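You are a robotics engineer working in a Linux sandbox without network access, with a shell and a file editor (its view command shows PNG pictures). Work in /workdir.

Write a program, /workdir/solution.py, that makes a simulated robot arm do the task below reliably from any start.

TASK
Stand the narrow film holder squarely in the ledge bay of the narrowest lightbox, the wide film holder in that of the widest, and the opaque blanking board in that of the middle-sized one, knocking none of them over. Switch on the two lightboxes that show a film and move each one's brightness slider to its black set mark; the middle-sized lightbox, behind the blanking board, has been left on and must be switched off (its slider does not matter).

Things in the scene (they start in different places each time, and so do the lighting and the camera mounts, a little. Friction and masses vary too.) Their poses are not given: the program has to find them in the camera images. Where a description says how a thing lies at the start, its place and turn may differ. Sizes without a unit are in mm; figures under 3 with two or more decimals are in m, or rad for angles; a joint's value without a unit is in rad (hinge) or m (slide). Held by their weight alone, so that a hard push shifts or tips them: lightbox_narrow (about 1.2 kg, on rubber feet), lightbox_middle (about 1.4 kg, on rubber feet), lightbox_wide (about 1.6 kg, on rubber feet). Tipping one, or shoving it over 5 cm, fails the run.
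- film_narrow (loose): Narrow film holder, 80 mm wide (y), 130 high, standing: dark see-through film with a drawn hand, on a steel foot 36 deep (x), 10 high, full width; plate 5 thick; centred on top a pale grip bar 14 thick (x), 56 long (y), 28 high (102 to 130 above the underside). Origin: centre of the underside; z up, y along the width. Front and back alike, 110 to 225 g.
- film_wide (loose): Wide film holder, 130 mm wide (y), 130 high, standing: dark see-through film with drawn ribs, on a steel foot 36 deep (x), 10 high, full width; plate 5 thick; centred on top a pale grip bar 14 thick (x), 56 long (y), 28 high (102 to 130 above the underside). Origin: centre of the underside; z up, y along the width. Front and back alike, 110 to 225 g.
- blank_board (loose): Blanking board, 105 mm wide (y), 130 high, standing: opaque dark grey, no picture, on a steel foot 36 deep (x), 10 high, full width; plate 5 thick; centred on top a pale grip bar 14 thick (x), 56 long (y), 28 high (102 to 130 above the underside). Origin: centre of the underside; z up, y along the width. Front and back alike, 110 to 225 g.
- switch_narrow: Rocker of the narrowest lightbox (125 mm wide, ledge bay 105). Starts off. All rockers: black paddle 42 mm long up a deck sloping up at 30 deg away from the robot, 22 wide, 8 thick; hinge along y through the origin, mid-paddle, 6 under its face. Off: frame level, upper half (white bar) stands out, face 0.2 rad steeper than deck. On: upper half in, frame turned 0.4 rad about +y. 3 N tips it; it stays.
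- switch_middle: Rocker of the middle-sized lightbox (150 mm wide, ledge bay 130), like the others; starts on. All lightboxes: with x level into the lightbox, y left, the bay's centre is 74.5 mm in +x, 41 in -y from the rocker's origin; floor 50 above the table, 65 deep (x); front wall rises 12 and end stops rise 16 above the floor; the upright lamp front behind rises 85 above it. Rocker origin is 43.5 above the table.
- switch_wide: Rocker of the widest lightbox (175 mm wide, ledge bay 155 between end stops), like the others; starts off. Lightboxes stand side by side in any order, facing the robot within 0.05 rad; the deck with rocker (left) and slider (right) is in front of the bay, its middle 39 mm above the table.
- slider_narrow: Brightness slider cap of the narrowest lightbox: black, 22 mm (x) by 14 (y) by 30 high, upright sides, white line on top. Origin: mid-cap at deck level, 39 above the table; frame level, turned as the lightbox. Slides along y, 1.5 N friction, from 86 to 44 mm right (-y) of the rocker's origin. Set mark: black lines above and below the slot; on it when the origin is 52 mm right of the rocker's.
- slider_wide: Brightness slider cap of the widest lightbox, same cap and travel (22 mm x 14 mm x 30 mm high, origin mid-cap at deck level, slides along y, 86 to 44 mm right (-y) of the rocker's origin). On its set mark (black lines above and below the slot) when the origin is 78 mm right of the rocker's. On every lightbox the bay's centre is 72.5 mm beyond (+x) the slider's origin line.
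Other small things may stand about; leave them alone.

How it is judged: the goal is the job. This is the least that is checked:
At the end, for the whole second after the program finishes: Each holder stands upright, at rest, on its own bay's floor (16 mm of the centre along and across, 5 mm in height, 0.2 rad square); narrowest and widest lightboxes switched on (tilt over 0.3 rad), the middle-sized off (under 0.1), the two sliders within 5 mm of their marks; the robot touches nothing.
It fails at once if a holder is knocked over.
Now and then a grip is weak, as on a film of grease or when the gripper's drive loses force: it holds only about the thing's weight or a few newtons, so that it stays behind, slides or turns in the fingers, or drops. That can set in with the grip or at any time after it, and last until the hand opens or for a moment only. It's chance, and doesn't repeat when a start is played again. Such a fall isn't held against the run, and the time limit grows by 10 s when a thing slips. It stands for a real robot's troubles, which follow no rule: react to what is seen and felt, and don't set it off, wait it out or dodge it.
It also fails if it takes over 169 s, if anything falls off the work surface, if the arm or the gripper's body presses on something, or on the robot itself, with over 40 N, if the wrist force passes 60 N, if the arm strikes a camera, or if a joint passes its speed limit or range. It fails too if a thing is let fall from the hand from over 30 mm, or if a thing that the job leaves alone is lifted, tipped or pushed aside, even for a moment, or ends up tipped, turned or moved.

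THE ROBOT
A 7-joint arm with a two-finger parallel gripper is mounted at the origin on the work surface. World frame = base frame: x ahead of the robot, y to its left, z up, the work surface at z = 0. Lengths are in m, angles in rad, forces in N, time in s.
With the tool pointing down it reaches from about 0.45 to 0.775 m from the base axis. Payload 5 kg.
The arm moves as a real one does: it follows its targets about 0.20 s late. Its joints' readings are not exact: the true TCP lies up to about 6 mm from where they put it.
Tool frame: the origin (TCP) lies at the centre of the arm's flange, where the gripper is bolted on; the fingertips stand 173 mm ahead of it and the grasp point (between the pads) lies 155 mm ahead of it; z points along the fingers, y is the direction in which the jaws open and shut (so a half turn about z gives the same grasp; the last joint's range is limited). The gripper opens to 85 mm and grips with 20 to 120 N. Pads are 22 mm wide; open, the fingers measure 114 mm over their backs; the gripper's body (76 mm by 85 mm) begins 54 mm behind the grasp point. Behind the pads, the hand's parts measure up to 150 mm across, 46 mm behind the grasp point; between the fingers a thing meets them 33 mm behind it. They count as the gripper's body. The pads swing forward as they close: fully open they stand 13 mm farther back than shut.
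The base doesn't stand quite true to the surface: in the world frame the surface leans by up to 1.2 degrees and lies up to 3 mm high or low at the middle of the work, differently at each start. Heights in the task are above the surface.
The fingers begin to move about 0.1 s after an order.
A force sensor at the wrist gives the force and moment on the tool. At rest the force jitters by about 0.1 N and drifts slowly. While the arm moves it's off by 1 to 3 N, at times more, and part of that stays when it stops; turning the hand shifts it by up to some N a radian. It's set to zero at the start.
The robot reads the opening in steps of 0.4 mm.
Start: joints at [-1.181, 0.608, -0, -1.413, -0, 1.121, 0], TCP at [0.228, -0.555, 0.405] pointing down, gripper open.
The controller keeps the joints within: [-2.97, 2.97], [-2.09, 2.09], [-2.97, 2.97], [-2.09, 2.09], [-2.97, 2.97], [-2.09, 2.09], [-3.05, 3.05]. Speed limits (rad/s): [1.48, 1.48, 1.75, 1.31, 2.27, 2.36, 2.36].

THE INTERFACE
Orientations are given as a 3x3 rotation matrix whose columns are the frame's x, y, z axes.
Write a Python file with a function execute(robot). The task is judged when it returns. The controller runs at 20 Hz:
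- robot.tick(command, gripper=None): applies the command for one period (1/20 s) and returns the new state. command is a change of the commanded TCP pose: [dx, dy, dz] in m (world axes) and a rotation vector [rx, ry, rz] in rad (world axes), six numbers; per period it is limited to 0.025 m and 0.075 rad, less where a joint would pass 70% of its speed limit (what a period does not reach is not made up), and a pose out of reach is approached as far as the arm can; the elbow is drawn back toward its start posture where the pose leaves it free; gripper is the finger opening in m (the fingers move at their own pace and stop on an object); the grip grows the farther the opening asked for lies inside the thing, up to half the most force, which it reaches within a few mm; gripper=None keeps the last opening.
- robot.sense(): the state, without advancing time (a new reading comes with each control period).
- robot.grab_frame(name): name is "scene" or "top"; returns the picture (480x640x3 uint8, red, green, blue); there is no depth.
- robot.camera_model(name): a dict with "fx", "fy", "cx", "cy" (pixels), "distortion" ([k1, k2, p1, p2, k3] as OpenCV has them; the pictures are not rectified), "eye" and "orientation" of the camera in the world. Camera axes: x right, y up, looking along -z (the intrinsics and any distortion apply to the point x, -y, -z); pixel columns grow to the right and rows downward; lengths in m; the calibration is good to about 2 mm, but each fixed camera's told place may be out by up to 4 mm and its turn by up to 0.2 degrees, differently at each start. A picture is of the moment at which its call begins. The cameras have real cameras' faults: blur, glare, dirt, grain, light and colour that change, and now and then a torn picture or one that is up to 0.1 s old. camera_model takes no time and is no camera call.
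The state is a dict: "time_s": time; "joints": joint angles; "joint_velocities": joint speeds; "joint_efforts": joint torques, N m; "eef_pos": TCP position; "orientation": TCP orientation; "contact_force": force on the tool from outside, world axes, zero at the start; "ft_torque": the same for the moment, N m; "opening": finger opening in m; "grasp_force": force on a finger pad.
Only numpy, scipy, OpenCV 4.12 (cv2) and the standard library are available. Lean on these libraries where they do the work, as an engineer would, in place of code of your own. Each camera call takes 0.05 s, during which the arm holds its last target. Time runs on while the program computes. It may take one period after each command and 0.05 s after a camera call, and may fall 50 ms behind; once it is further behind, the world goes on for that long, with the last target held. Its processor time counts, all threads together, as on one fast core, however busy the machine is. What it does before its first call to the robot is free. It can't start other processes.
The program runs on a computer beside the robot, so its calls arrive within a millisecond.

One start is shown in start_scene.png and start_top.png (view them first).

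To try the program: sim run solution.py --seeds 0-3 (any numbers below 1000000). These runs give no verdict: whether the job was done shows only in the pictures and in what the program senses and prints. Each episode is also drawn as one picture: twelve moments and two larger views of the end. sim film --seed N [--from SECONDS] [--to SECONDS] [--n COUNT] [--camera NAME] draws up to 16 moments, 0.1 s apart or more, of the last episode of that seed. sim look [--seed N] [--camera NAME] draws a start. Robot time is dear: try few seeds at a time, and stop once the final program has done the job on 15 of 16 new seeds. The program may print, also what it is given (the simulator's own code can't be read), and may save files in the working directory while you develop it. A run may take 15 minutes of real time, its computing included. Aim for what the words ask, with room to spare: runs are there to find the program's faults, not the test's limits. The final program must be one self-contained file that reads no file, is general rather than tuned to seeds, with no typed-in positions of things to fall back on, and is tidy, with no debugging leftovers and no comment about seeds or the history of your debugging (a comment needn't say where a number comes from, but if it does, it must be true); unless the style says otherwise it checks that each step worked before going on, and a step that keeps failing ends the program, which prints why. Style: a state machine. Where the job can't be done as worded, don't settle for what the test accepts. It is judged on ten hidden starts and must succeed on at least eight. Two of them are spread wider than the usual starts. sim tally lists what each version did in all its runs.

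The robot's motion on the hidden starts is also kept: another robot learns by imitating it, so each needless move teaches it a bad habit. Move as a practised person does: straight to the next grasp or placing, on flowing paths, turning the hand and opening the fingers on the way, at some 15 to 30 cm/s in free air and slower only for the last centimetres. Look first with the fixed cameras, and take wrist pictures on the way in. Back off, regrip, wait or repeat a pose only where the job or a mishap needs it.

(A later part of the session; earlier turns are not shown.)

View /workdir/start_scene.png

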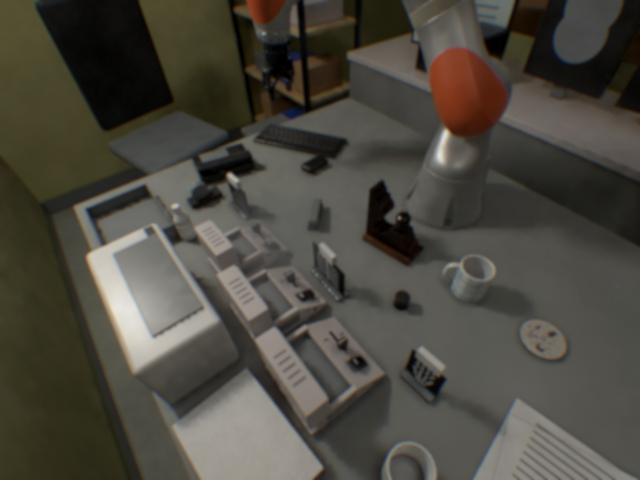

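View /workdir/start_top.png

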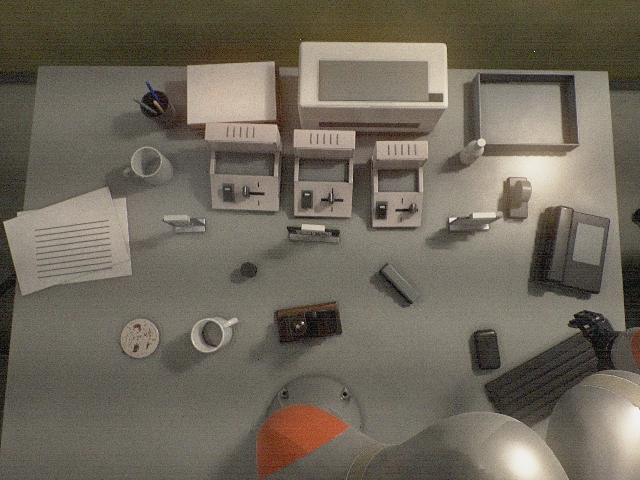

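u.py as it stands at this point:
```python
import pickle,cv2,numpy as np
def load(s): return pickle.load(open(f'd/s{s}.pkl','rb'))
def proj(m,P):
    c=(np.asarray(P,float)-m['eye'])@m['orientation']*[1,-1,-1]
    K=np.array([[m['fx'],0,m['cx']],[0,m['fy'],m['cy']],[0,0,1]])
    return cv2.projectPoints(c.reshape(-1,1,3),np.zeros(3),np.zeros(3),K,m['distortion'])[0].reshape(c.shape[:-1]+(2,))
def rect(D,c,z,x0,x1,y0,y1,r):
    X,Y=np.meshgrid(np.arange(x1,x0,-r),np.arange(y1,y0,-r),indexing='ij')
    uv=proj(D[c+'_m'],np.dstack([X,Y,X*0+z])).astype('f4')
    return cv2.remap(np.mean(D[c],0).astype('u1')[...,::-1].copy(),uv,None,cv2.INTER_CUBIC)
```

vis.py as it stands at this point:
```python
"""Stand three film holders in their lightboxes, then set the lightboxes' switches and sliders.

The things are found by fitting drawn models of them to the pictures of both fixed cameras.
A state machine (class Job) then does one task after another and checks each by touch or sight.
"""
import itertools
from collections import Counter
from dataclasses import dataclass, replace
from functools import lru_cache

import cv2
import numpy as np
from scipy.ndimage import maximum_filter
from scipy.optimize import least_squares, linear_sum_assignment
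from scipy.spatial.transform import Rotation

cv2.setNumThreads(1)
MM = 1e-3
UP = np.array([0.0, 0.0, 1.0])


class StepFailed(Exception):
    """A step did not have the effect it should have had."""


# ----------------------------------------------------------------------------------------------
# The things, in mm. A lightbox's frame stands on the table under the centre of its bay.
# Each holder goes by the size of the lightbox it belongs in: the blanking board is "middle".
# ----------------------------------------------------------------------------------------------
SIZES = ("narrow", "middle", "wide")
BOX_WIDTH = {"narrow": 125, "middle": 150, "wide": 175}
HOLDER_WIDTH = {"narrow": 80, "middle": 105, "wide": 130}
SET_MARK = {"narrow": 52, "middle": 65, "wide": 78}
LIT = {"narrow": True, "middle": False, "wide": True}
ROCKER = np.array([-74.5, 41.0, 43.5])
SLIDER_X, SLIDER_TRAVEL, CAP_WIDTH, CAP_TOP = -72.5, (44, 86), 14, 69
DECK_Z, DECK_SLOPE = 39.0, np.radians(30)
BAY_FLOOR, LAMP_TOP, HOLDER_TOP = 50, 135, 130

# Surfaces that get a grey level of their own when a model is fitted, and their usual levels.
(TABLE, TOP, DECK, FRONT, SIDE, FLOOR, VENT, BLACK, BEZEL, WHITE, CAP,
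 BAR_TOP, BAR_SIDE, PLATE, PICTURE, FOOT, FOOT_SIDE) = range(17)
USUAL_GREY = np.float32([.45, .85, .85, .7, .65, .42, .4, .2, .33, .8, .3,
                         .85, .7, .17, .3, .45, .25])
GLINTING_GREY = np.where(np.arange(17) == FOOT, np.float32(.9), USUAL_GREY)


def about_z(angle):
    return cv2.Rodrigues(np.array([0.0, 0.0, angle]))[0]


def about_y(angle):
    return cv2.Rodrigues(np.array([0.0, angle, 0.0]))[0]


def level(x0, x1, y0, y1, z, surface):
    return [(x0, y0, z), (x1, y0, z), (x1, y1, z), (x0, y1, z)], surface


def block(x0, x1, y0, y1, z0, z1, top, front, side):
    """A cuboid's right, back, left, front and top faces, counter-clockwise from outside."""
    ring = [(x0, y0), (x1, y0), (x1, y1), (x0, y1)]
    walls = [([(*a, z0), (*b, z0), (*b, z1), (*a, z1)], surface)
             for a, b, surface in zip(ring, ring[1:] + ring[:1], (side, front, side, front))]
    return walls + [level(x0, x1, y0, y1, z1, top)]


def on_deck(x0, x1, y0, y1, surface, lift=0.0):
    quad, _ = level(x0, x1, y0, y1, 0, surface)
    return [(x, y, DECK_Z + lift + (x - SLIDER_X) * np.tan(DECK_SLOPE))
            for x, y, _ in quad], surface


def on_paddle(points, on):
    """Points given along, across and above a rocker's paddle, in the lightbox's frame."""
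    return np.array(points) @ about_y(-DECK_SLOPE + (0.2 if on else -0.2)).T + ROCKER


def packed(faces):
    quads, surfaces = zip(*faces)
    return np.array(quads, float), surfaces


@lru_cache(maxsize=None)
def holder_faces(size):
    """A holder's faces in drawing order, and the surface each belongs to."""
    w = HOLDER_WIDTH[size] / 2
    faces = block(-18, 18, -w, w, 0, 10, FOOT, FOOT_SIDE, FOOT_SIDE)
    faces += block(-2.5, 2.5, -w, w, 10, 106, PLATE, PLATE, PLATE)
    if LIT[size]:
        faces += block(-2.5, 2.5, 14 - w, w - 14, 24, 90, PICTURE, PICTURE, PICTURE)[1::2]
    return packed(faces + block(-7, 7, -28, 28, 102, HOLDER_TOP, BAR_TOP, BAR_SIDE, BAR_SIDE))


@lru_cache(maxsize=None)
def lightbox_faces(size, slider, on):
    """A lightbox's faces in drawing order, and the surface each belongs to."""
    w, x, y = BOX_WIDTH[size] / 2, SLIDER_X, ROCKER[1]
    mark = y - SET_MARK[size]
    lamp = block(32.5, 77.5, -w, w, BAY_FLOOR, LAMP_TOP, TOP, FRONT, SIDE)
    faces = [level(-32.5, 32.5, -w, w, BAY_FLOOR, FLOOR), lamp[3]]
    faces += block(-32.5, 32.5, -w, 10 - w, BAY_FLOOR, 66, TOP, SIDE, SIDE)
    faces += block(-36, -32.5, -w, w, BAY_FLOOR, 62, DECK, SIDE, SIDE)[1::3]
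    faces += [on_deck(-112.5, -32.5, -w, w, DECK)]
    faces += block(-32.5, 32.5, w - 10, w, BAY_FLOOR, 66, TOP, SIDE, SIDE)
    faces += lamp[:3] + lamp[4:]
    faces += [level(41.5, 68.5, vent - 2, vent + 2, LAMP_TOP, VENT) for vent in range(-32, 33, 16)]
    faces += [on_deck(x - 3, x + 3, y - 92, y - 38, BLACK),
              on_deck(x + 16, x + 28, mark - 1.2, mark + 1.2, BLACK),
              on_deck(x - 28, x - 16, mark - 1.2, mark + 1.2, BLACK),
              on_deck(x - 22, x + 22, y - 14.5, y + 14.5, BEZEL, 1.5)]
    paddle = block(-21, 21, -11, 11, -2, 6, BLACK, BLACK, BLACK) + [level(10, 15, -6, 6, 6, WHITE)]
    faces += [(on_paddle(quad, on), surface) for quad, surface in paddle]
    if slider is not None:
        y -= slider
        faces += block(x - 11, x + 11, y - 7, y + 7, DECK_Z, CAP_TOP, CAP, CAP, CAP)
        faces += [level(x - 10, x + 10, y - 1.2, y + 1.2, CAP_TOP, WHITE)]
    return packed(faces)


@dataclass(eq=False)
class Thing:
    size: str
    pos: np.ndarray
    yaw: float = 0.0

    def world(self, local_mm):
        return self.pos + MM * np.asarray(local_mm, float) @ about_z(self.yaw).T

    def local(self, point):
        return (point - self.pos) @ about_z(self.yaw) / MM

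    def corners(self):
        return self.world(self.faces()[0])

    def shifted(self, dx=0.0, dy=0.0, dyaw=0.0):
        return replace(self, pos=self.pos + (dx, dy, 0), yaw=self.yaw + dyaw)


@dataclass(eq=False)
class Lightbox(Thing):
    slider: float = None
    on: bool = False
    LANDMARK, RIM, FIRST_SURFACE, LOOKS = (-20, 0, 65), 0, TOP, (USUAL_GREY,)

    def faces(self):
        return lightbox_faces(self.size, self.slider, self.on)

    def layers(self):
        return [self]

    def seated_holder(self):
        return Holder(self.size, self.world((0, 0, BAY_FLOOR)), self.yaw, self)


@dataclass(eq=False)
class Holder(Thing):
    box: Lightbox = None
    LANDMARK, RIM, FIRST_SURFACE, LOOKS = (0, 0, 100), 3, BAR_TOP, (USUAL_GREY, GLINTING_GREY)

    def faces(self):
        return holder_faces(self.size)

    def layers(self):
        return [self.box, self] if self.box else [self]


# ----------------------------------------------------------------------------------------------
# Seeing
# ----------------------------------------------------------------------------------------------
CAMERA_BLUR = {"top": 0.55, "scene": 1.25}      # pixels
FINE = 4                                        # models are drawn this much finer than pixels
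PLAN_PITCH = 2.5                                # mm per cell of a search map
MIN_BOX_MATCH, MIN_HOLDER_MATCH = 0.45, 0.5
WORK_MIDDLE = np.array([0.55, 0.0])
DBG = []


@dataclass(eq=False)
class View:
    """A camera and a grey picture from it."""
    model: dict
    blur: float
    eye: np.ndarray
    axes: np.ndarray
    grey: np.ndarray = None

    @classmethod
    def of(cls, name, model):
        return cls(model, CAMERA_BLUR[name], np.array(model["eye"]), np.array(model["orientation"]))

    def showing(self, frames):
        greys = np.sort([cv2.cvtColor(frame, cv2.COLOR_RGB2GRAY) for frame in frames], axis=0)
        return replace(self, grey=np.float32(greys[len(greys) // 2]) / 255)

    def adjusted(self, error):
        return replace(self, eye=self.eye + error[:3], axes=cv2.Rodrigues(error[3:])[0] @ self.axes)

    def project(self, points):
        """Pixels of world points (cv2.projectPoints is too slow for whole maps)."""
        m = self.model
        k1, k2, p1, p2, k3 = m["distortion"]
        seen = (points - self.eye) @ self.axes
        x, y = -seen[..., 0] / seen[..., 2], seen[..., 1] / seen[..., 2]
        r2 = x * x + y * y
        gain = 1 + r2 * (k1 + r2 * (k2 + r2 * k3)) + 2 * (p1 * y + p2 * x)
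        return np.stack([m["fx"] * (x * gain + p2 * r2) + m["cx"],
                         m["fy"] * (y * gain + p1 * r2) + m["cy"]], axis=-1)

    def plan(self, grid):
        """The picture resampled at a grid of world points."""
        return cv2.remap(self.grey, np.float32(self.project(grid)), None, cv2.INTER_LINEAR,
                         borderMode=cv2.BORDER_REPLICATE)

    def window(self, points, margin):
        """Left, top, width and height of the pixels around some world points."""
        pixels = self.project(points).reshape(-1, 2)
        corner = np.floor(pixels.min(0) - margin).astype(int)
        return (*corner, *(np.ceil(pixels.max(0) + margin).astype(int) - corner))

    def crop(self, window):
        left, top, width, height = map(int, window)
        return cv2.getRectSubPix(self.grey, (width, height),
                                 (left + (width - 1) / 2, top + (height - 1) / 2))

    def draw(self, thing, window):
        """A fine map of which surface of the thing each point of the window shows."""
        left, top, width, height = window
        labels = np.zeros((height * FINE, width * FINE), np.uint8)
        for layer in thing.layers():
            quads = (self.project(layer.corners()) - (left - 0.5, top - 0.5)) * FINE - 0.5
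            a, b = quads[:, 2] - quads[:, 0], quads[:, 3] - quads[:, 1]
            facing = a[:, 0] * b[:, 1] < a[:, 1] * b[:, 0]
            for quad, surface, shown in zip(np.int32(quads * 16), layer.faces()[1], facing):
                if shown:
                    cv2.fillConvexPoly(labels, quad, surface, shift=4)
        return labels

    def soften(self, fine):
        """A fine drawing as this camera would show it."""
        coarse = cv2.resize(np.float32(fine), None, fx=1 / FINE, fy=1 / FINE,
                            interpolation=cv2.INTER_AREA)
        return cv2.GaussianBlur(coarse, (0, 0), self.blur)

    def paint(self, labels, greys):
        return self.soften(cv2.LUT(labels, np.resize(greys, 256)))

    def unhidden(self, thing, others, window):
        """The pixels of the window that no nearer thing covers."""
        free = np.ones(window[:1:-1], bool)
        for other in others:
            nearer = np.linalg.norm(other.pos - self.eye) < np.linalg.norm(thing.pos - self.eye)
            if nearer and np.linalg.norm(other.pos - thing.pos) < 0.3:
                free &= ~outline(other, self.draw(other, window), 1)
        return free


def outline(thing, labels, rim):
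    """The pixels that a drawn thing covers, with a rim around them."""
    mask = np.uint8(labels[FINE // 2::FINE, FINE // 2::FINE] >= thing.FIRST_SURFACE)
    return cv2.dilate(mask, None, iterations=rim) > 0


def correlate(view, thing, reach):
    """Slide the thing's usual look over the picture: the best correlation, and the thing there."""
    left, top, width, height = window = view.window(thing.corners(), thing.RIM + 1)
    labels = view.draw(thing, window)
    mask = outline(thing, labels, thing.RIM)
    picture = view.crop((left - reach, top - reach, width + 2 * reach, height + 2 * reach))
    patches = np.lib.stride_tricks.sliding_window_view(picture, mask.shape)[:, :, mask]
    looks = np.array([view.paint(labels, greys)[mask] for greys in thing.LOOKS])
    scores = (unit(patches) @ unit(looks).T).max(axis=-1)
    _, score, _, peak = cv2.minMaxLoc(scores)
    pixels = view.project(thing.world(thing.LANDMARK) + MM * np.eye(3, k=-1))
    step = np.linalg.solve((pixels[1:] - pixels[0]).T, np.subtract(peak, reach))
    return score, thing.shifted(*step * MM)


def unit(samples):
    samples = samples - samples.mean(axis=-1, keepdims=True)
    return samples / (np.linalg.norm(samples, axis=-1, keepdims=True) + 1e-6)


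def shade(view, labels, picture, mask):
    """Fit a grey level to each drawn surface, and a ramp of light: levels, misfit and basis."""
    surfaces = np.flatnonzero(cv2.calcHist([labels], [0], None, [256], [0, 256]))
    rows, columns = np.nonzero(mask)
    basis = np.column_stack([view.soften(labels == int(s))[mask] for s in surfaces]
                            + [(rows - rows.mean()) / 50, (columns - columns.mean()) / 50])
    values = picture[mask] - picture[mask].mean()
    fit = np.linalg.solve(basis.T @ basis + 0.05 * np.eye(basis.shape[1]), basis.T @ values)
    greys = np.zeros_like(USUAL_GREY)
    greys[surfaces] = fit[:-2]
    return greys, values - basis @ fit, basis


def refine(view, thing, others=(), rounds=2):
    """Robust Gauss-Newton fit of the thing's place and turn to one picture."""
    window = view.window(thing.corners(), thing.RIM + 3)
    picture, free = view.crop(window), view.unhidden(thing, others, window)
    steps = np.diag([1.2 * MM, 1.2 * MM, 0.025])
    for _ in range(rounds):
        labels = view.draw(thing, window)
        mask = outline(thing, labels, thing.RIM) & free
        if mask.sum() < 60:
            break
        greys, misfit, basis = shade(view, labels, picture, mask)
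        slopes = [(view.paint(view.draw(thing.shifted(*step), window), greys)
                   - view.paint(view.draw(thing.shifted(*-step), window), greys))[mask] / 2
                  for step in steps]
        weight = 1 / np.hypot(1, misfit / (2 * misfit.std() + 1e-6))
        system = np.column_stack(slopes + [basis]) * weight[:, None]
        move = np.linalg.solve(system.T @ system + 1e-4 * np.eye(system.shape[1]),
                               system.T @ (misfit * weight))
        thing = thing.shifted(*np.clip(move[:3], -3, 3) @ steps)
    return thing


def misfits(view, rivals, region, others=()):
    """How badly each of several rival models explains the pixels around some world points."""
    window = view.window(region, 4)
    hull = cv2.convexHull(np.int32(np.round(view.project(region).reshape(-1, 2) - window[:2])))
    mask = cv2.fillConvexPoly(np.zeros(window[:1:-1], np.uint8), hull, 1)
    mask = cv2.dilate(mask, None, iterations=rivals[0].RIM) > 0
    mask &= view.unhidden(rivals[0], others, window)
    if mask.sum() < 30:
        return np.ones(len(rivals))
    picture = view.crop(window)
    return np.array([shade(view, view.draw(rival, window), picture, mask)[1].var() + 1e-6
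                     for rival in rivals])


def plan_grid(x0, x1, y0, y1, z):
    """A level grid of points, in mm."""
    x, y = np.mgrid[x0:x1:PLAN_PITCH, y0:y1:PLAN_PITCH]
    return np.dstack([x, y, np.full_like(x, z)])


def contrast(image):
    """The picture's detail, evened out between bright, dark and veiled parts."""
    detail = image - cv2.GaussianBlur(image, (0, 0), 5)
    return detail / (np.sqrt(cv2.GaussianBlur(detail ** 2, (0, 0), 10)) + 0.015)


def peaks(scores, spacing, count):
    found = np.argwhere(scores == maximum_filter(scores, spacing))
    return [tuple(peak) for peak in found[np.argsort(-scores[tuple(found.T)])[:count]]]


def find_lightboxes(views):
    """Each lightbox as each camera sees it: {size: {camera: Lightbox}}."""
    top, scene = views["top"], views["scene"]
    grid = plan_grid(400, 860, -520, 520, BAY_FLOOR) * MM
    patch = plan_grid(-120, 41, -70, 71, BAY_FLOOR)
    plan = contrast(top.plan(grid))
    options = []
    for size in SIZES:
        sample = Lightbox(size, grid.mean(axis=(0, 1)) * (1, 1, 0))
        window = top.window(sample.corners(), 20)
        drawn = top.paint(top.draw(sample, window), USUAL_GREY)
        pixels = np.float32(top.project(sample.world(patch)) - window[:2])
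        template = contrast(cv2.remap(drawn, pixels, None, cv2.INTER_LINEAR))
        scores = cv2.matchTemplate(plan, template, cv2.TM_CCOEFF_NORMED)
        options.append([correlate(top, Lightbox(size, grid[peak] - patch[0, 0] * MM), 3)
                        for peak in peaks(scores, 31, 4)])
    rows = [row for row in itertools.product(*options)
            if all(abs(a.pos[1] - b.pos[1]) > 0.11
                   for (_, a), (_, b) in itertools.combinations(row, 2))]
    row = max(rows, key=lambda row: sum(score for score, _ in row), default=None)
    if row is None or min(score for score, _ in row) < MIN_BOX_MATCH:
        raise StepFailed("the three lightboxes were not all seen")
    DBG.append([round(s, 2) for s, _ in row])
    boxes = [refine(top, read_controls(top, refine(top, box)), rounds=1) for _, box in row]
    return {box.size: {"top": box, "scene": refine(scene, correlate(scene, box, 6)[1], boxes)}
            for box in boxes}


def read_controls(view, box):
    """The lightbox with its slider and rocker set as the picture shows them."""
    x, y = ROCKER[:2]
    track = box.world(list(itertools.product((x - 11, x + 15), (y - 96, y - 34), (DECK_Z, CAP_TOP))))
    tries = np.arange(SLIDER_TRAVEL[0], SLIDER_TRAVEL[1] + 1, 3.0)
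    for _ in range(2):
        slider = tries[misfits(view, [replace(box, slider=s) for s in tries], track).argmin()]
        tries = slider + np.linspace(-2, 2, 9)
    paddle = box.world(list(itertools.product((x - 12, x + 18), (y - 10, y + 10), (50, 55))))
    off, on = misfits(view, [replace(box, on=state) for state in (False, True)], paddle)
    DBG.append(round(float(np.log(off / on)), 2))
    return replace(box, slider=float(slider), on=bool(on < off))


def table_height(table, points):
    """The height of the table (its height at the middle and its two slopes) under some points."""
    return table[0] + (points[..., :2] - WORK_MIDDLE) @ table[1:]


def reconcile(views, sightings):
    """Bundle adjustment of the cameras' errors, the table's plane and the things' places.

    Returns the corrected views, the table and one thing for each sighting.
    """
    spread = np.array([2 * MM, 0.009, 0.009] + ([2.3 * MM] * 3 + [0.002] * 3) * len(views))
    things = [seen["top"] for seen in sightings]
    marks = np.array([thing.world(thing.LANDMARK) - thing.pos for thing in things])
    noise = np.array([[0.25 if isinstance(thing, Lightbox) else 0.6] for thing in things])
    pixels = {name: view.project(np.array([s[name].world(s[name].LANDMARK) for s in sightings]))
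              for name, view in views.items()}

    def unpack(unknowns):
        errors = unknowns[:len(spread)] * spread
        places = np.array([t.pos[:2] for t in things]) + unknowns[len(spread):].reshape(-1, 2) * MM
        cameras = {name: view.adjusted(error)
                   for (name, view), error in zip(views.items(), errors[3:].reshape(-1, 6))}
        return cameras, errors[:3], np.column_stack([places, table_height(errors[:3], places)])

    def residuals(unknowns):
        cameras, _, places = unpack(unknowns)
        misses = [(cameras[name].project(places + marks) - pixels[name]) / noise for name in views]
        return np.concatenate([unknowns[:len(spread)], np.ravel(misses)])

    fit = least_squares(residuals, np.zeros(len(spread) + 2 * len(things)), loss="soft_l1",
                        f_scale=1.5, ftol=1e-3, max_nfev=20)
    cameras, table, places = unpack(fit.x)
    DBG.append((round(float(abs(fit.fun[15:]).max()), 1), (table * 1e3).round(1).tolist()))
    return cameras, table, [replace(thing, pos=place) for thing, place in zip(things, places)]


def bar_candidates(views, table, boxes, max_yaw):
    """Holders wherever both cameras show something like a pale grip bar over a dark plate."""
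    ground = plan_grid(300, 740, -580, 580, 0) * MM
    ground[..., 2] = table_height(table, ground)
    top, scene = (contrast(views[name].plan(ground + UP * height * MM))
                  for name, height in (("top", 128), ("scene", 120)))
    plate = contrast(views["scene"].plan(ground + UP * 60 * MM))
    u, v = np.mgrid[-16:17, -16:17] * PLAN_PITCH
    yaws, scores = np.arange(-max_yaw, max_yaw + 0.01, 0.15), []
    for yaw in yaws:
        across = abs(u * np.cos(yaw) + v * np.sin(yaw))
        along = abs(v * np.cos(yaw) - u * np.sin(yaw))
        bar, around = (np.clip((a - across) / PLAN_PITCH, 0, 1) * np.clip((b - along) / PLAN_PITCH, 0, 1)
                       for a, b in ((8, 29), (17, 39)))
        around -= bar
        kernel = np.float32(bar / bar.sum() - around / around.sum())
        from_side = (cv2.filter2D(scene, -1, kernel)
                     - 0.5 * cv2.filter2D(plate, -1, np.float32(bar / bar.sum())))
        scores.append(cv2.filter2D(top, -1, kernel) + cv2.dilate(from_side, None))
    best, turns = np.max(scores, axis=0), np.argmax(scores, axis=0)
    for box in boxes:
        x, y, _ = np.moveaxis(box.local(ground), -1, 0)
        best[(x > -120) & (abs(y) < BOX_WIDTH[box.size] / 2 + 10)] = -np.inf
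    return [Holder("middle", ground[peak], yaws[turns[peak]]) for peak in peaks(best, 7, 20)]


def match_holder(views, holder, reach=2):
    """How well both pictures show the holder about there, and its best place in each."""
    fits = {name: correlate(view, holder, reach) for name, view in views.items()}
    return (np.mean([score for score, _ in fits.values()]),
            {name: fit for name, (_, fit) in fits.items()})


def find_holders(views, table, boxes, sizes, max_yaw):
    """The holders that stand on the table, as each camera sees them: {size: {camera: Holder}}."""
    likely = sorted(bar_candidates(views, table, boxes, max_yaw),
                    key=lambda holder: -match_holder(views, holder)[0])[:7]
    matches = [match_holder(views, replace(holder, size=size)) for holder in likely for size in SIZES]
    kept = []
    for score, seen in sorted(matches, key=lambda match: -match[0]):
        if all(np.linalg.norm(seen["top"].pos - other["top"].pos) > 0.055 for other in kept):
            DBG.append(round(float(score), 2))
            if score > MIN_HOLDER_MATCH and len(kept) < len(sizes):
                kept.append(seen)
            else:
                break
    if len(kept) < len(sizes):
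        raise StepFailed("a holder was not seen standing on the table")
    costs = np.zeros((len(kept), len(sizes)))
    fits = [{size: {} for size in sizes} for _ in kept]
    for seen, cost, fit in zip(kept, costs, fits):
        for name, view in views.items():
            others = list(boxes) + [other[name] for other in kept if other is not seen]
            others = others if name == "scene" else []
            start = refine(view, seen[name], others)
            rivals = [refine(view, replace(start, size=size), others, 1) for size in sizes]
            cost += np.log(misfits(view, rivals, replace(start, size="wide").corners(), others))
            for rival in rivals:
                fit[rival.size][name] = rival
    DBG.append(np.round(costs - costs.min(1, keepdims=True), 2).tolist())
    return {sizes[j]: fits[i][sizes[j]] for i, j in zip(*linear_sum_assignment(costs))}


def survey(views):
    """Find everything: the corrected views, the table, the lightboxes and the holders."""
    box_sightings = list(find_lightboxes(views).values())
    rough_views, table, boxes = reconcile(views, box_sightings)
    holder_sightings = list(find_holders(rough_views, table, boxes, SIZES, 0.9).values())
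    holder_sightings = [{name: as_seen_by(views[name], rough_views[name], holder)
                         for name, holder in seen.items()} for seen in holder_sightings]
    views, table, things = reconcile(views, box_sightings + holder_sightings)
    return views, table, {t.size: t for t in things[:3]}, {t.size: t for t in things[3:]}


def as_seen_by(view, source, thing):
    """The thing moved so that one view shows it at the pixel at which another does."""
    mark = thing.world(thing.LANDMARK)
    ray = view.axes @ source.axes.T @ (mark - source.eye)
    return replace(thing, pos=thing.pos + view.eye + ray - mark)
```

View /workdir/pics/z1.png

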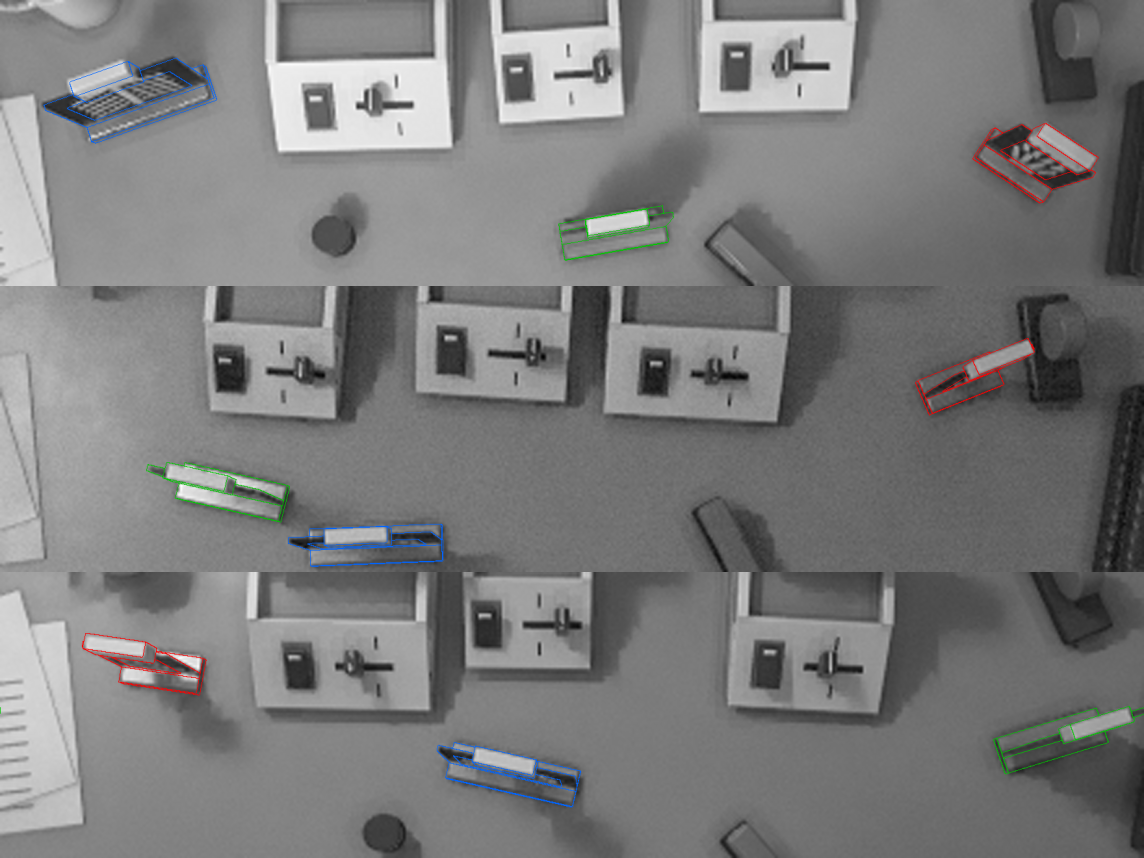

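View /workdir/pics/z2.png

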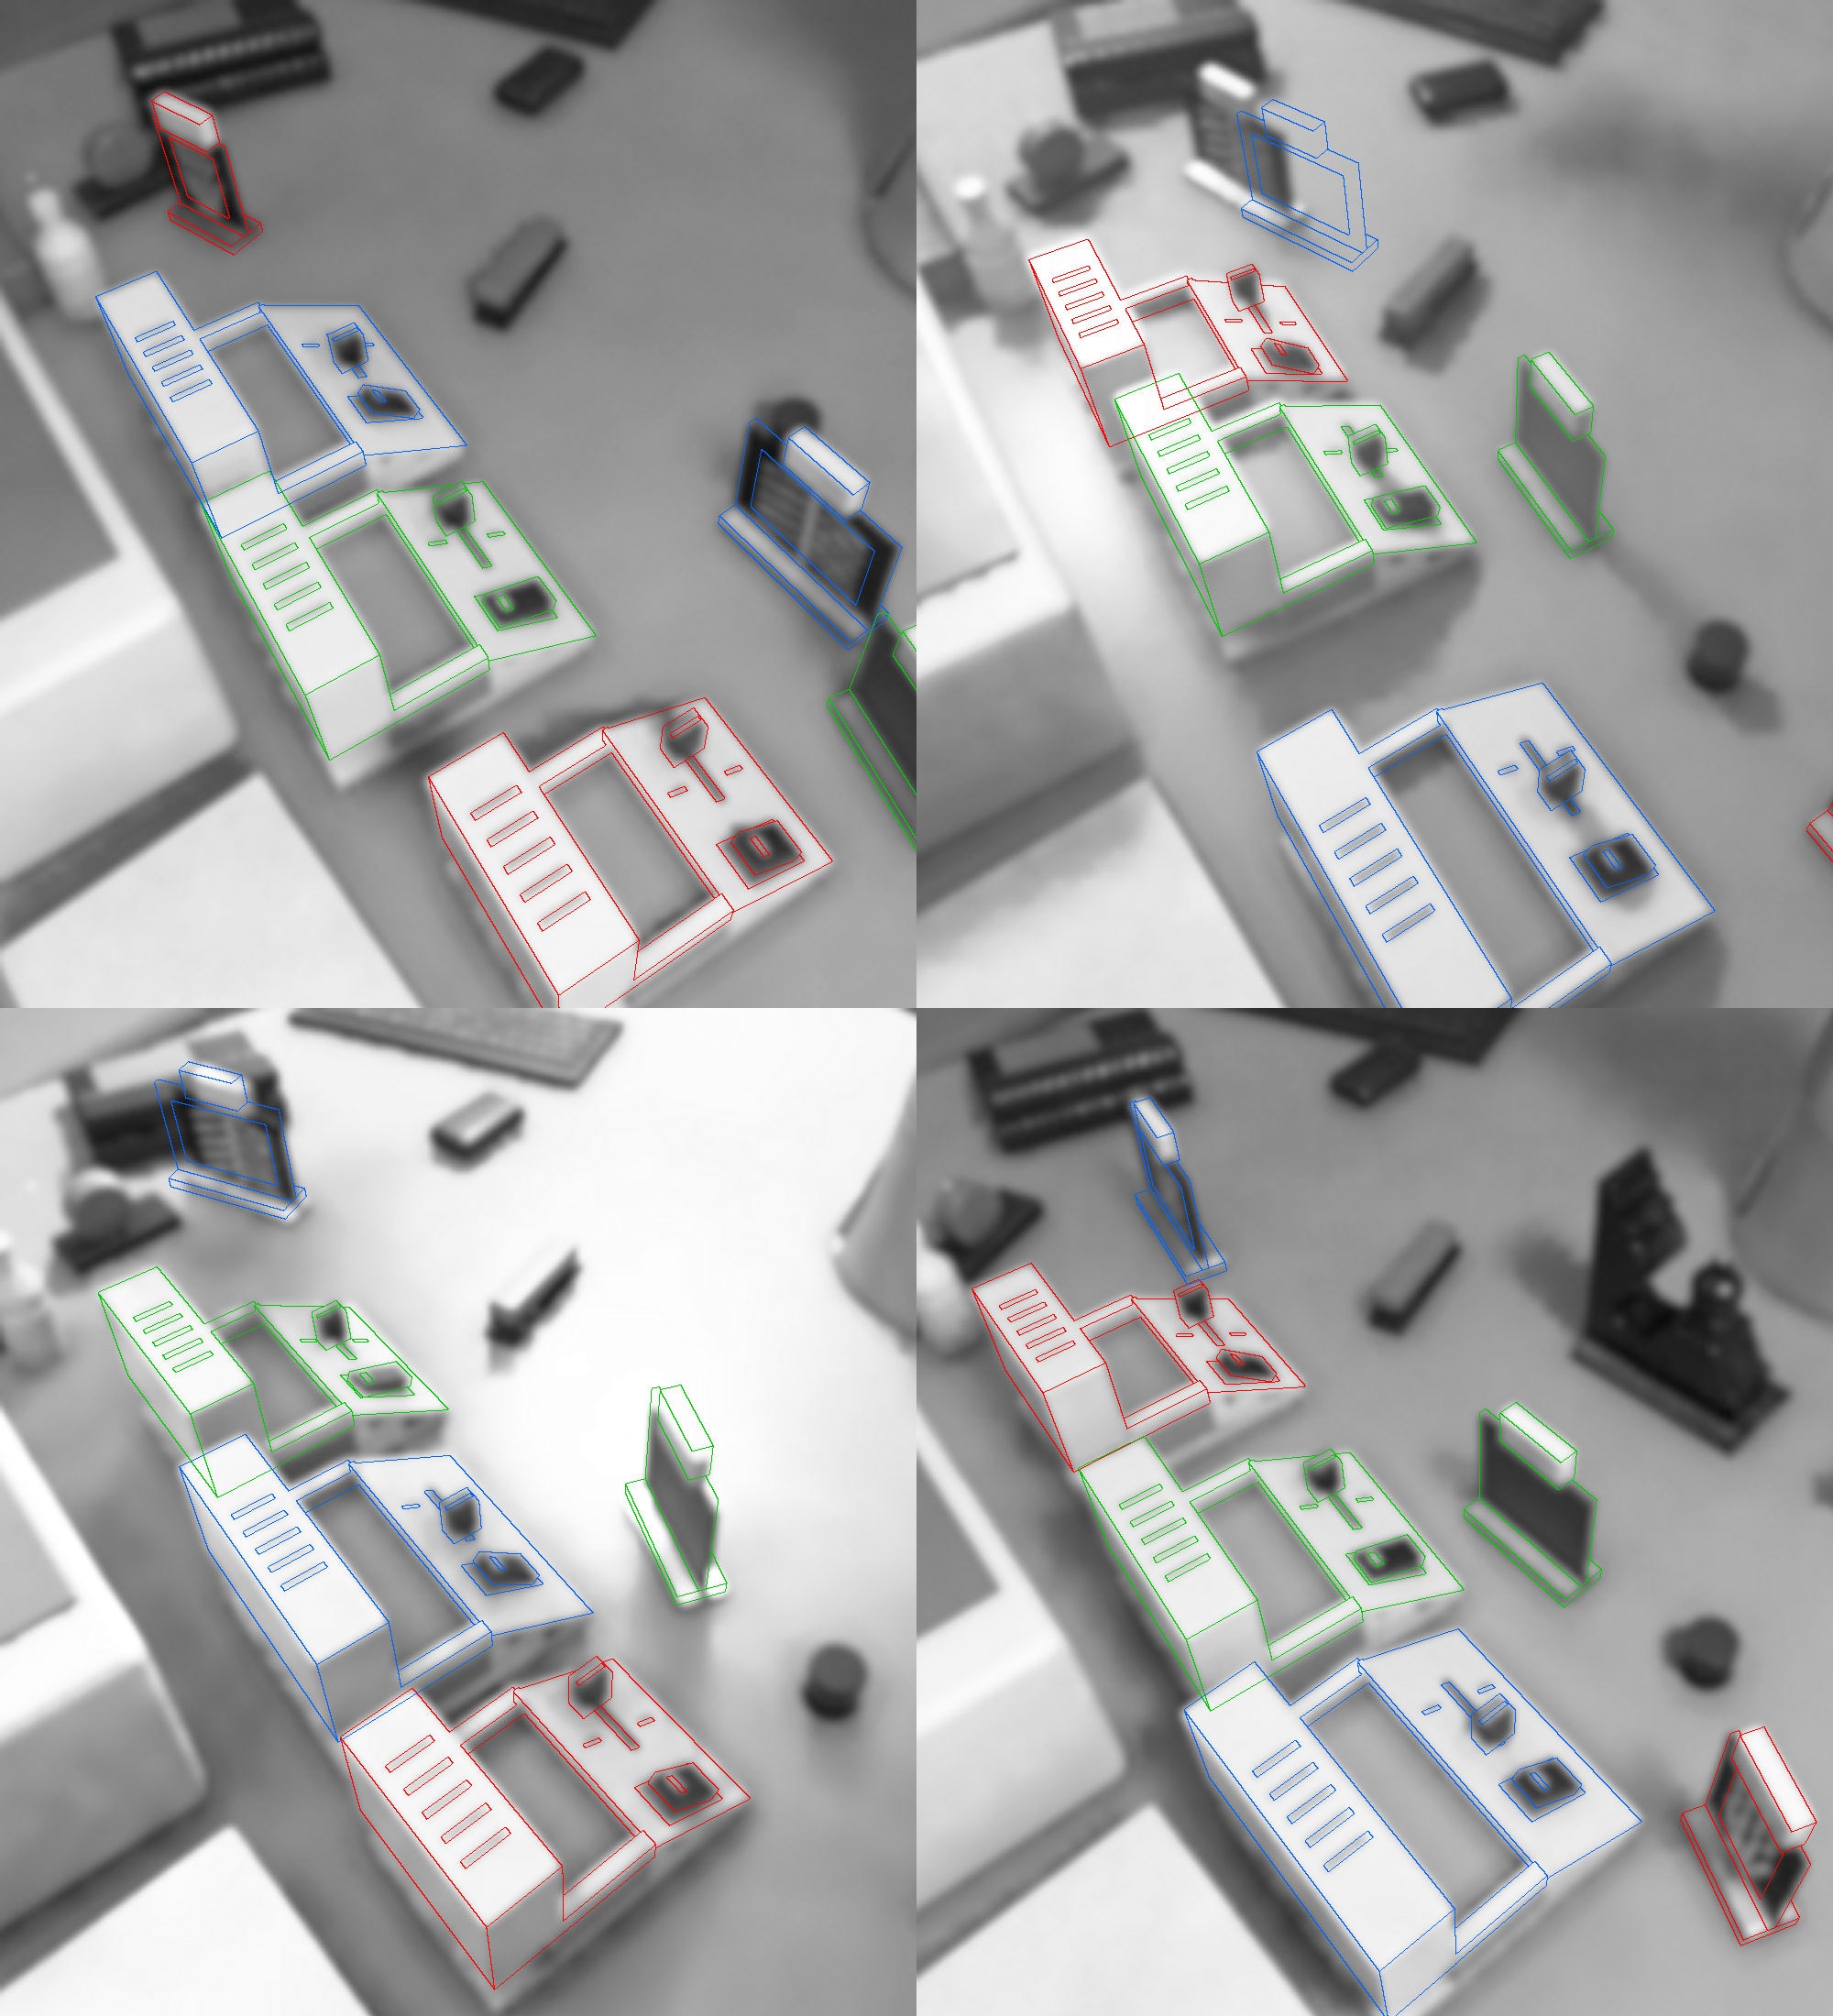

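```bash
cd /workdir; python3 - <<'E'
t=open('vis.py').read()
a=t.index('def bar_candidates'); b=t.index('def match_holder')
t=t[:a]+'''def holder_candidates(views, table, boxes, max_yaw):
    """Holders wherever the cameras show something like a pale bar, a dark plate and a foot."""
    ground = plan_grid(300, 740, -580, 580, 0) * MM
    ground[..., 2] = table_height(table, ground)
    cuts = (("top", 128), ("top", 10), ("scene", 120), ("scene", 60))
    plans = cv2.merge([contrast(views[name].plan(ground + UP * z * MM)) for name, z in cuts])
    rows, columns = ground.shape[:2]
    yaws, scores = np.arange(-max_yaw, max_yaw + 0.01, 0.15), []
    for yaw in yaws:
        upright = cv2.getRotationMatrix2D((columns / 2, rows / 2), -np.degrees(yaw), 1)
        upright[1, 2] += (columns - rows) / 2
        top_bar, foot, side_bar, plate = cv2.split(cv2.warpAffine(plans, upright, (columns,) * 2))
        from_above = (cv2.blur(top_bar, (23, 5)) - cv2.blur(top_bar, (31, 13))
                      + abs(cv2.blur(foot, (41, 15)) - cv2.blur(foot, (51, 23))))
        from_side = (cv2.blur(side_bar, (23, 5)) - cv2.blur(side_bar, (31, 13))
                     - 0.4 * cv2.blur(plate, (31, 5)))
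        scores.append(cv2.warpAffine(from_above + cv2.dilate(from_side, None), upright,
                                     (columns, rows), flags=cv2.WARP_INVERSE_MAP))
    best, turns = np.max(scores, axis=0), np.argmax(scores, axis=0)
    for box in boxes:
        x, y, _ = np.moveaxis(box.local(ground), -1, 0)
        best[(x > -120) & (abs(y) < BOX_WIDTH[box.size] / 2 + 10)] = -np.inf
    return [Holder("middle", ground[peak], yaws[turns[peak]]) for peak in peaks(best, 7, 24)]


'''+t[b:]
t=t.replace('bar_candidates','holder_candidates').replace('-np.degrees(yaw), 1','SGN*np.degrees(yaw), 1').replace('DBG = []','DBG = [];SGN=-1')
open('vis.py','w').write(t)
E
cat > tc.py <<'E'
import vis
from vis import *
from u import load
for s in (1,12,8,11):
  D=load(s);V={c:View.of(c,D[c+'_m']).showing(D[c][:3]) for c in('top','scene')}
  V,T,B=reconcile(V,list(find_lightboxes(V).values()))
  for vis.SGN in(-1,1):
    print(s,vis.SGN,[(h.pos[:2].round(3).tolist(),round(float(h.yaw),2),round(float(match_holder(V,h)[0]),2)) for h in holder_candidates(V,T,B,.9)[:7]])
E
export OMP_NUM_THREADS=1 OPENBLAS_NUM_THREADS=1; python3 tc.py
```

```text
1 -1 [([0.42, -0.062], 0.15, 0.82), ([0.562, 0.41], 0.3, 0.69), ([0.592, 0.438], 0.3, 0.06), ([0.482, -0.473], -0.75, 0.62), ([0.702, 0.448], -0.6, 0.45), ([0.605, 0.39], 0.3, 0.09), ([0.602, 0.402], 0.3, 0.1)]
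1 1 [([0.42, -0.062], -0.15, 0.67), ([0.562, 0.41], -0.3, 0.36), ([0.592, 0.438], -0.3, 0.04), ([0.482, -0.473], 0.75, 0.25), ([0.702, 0.448], 0.6, 0.24), ([0.605, 0.39], -0.3, 0.15), ([0.602, 0.402], -0.3, 0.19)]
12 -1 [([0.422, 0.028], 0.0, 0.83), ([0.418, 0.362], 0.0, 0.75), ([0.458, -0.415], 0.3, 0.44), ([0.69, 0.495], -0.75, 0.27), ([0.37, -0.572], -0.45, 0.48), ([0.372, -0.572], -0.45, 0.49), ([0.435, -0.345], 0.3, 0.42)]
12 1 [([0.422, 0.028], 0.0, 0.83), ([0.418, 0.362], 0.0, 0.75), ([0.458, -0.415], -0.3, 0.26), ([0.69, 0.495], 0.75, 0.02), ([0.37, -0.572], 0.45, 0.26), ([0.372, -0.572], 0.45, 0.31), ([0.435, -0.345], -0.3, 0.26)]
8 -1 [([0.458, 0.4], 0.0, 0.8), ([0.42, 0.078], -0.3, 0.68), ([0.622, -0.468], -0.45, 0.43), ([0.478, 0.115], -0.3, 0.16), ([0.462, -0.485], 0.45, 0.63), ([0.395, -0.565], -0.3, 0.33), ([0.702, 0.46], -0.75, 0.36)]
8 1 [([0.458, 0.4], 0.0, 0.8), ([0.42, 0.078], 0.3, 0.32), ([0.622, -0.468], 0.45, 0.29), ([0.478, 0.115], 0.3, 0.05), ([0.462, -0.485], -0.45, 0.42), ([0.395, -0.565], 0.3, 0.15), ([0.702, 0.46], 0.75, 0.01)]
11 -1 [([0.485, 0.398], 0.3, 0.65), ([0.45, 0.082], 0.15, 0.7), ([0.485, -0.362], 0.3, 0.62), ([0.725, -0.103], 0.0, 0.08), ([0.51, 0.16], 0.0, 0.34), ([0.54, 0.388], 0.3, 0.15), ([0.692, -0.382], 0.15, 0.1)]
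11 1 [([0.485, 0.398], -0.3, 0.43), ([0.45, 0.082], -0.15, 0.59), ([0.485, -0.362], -0.3, 0.35), ([0.725, -0.103], 0.0, 0.08), ([0.51, 0.16], 0.0, 0.34), ([0.54, 0.388], -0.3, 0.08), ([0.692, -0.382], -0.15, 0.17)]
```

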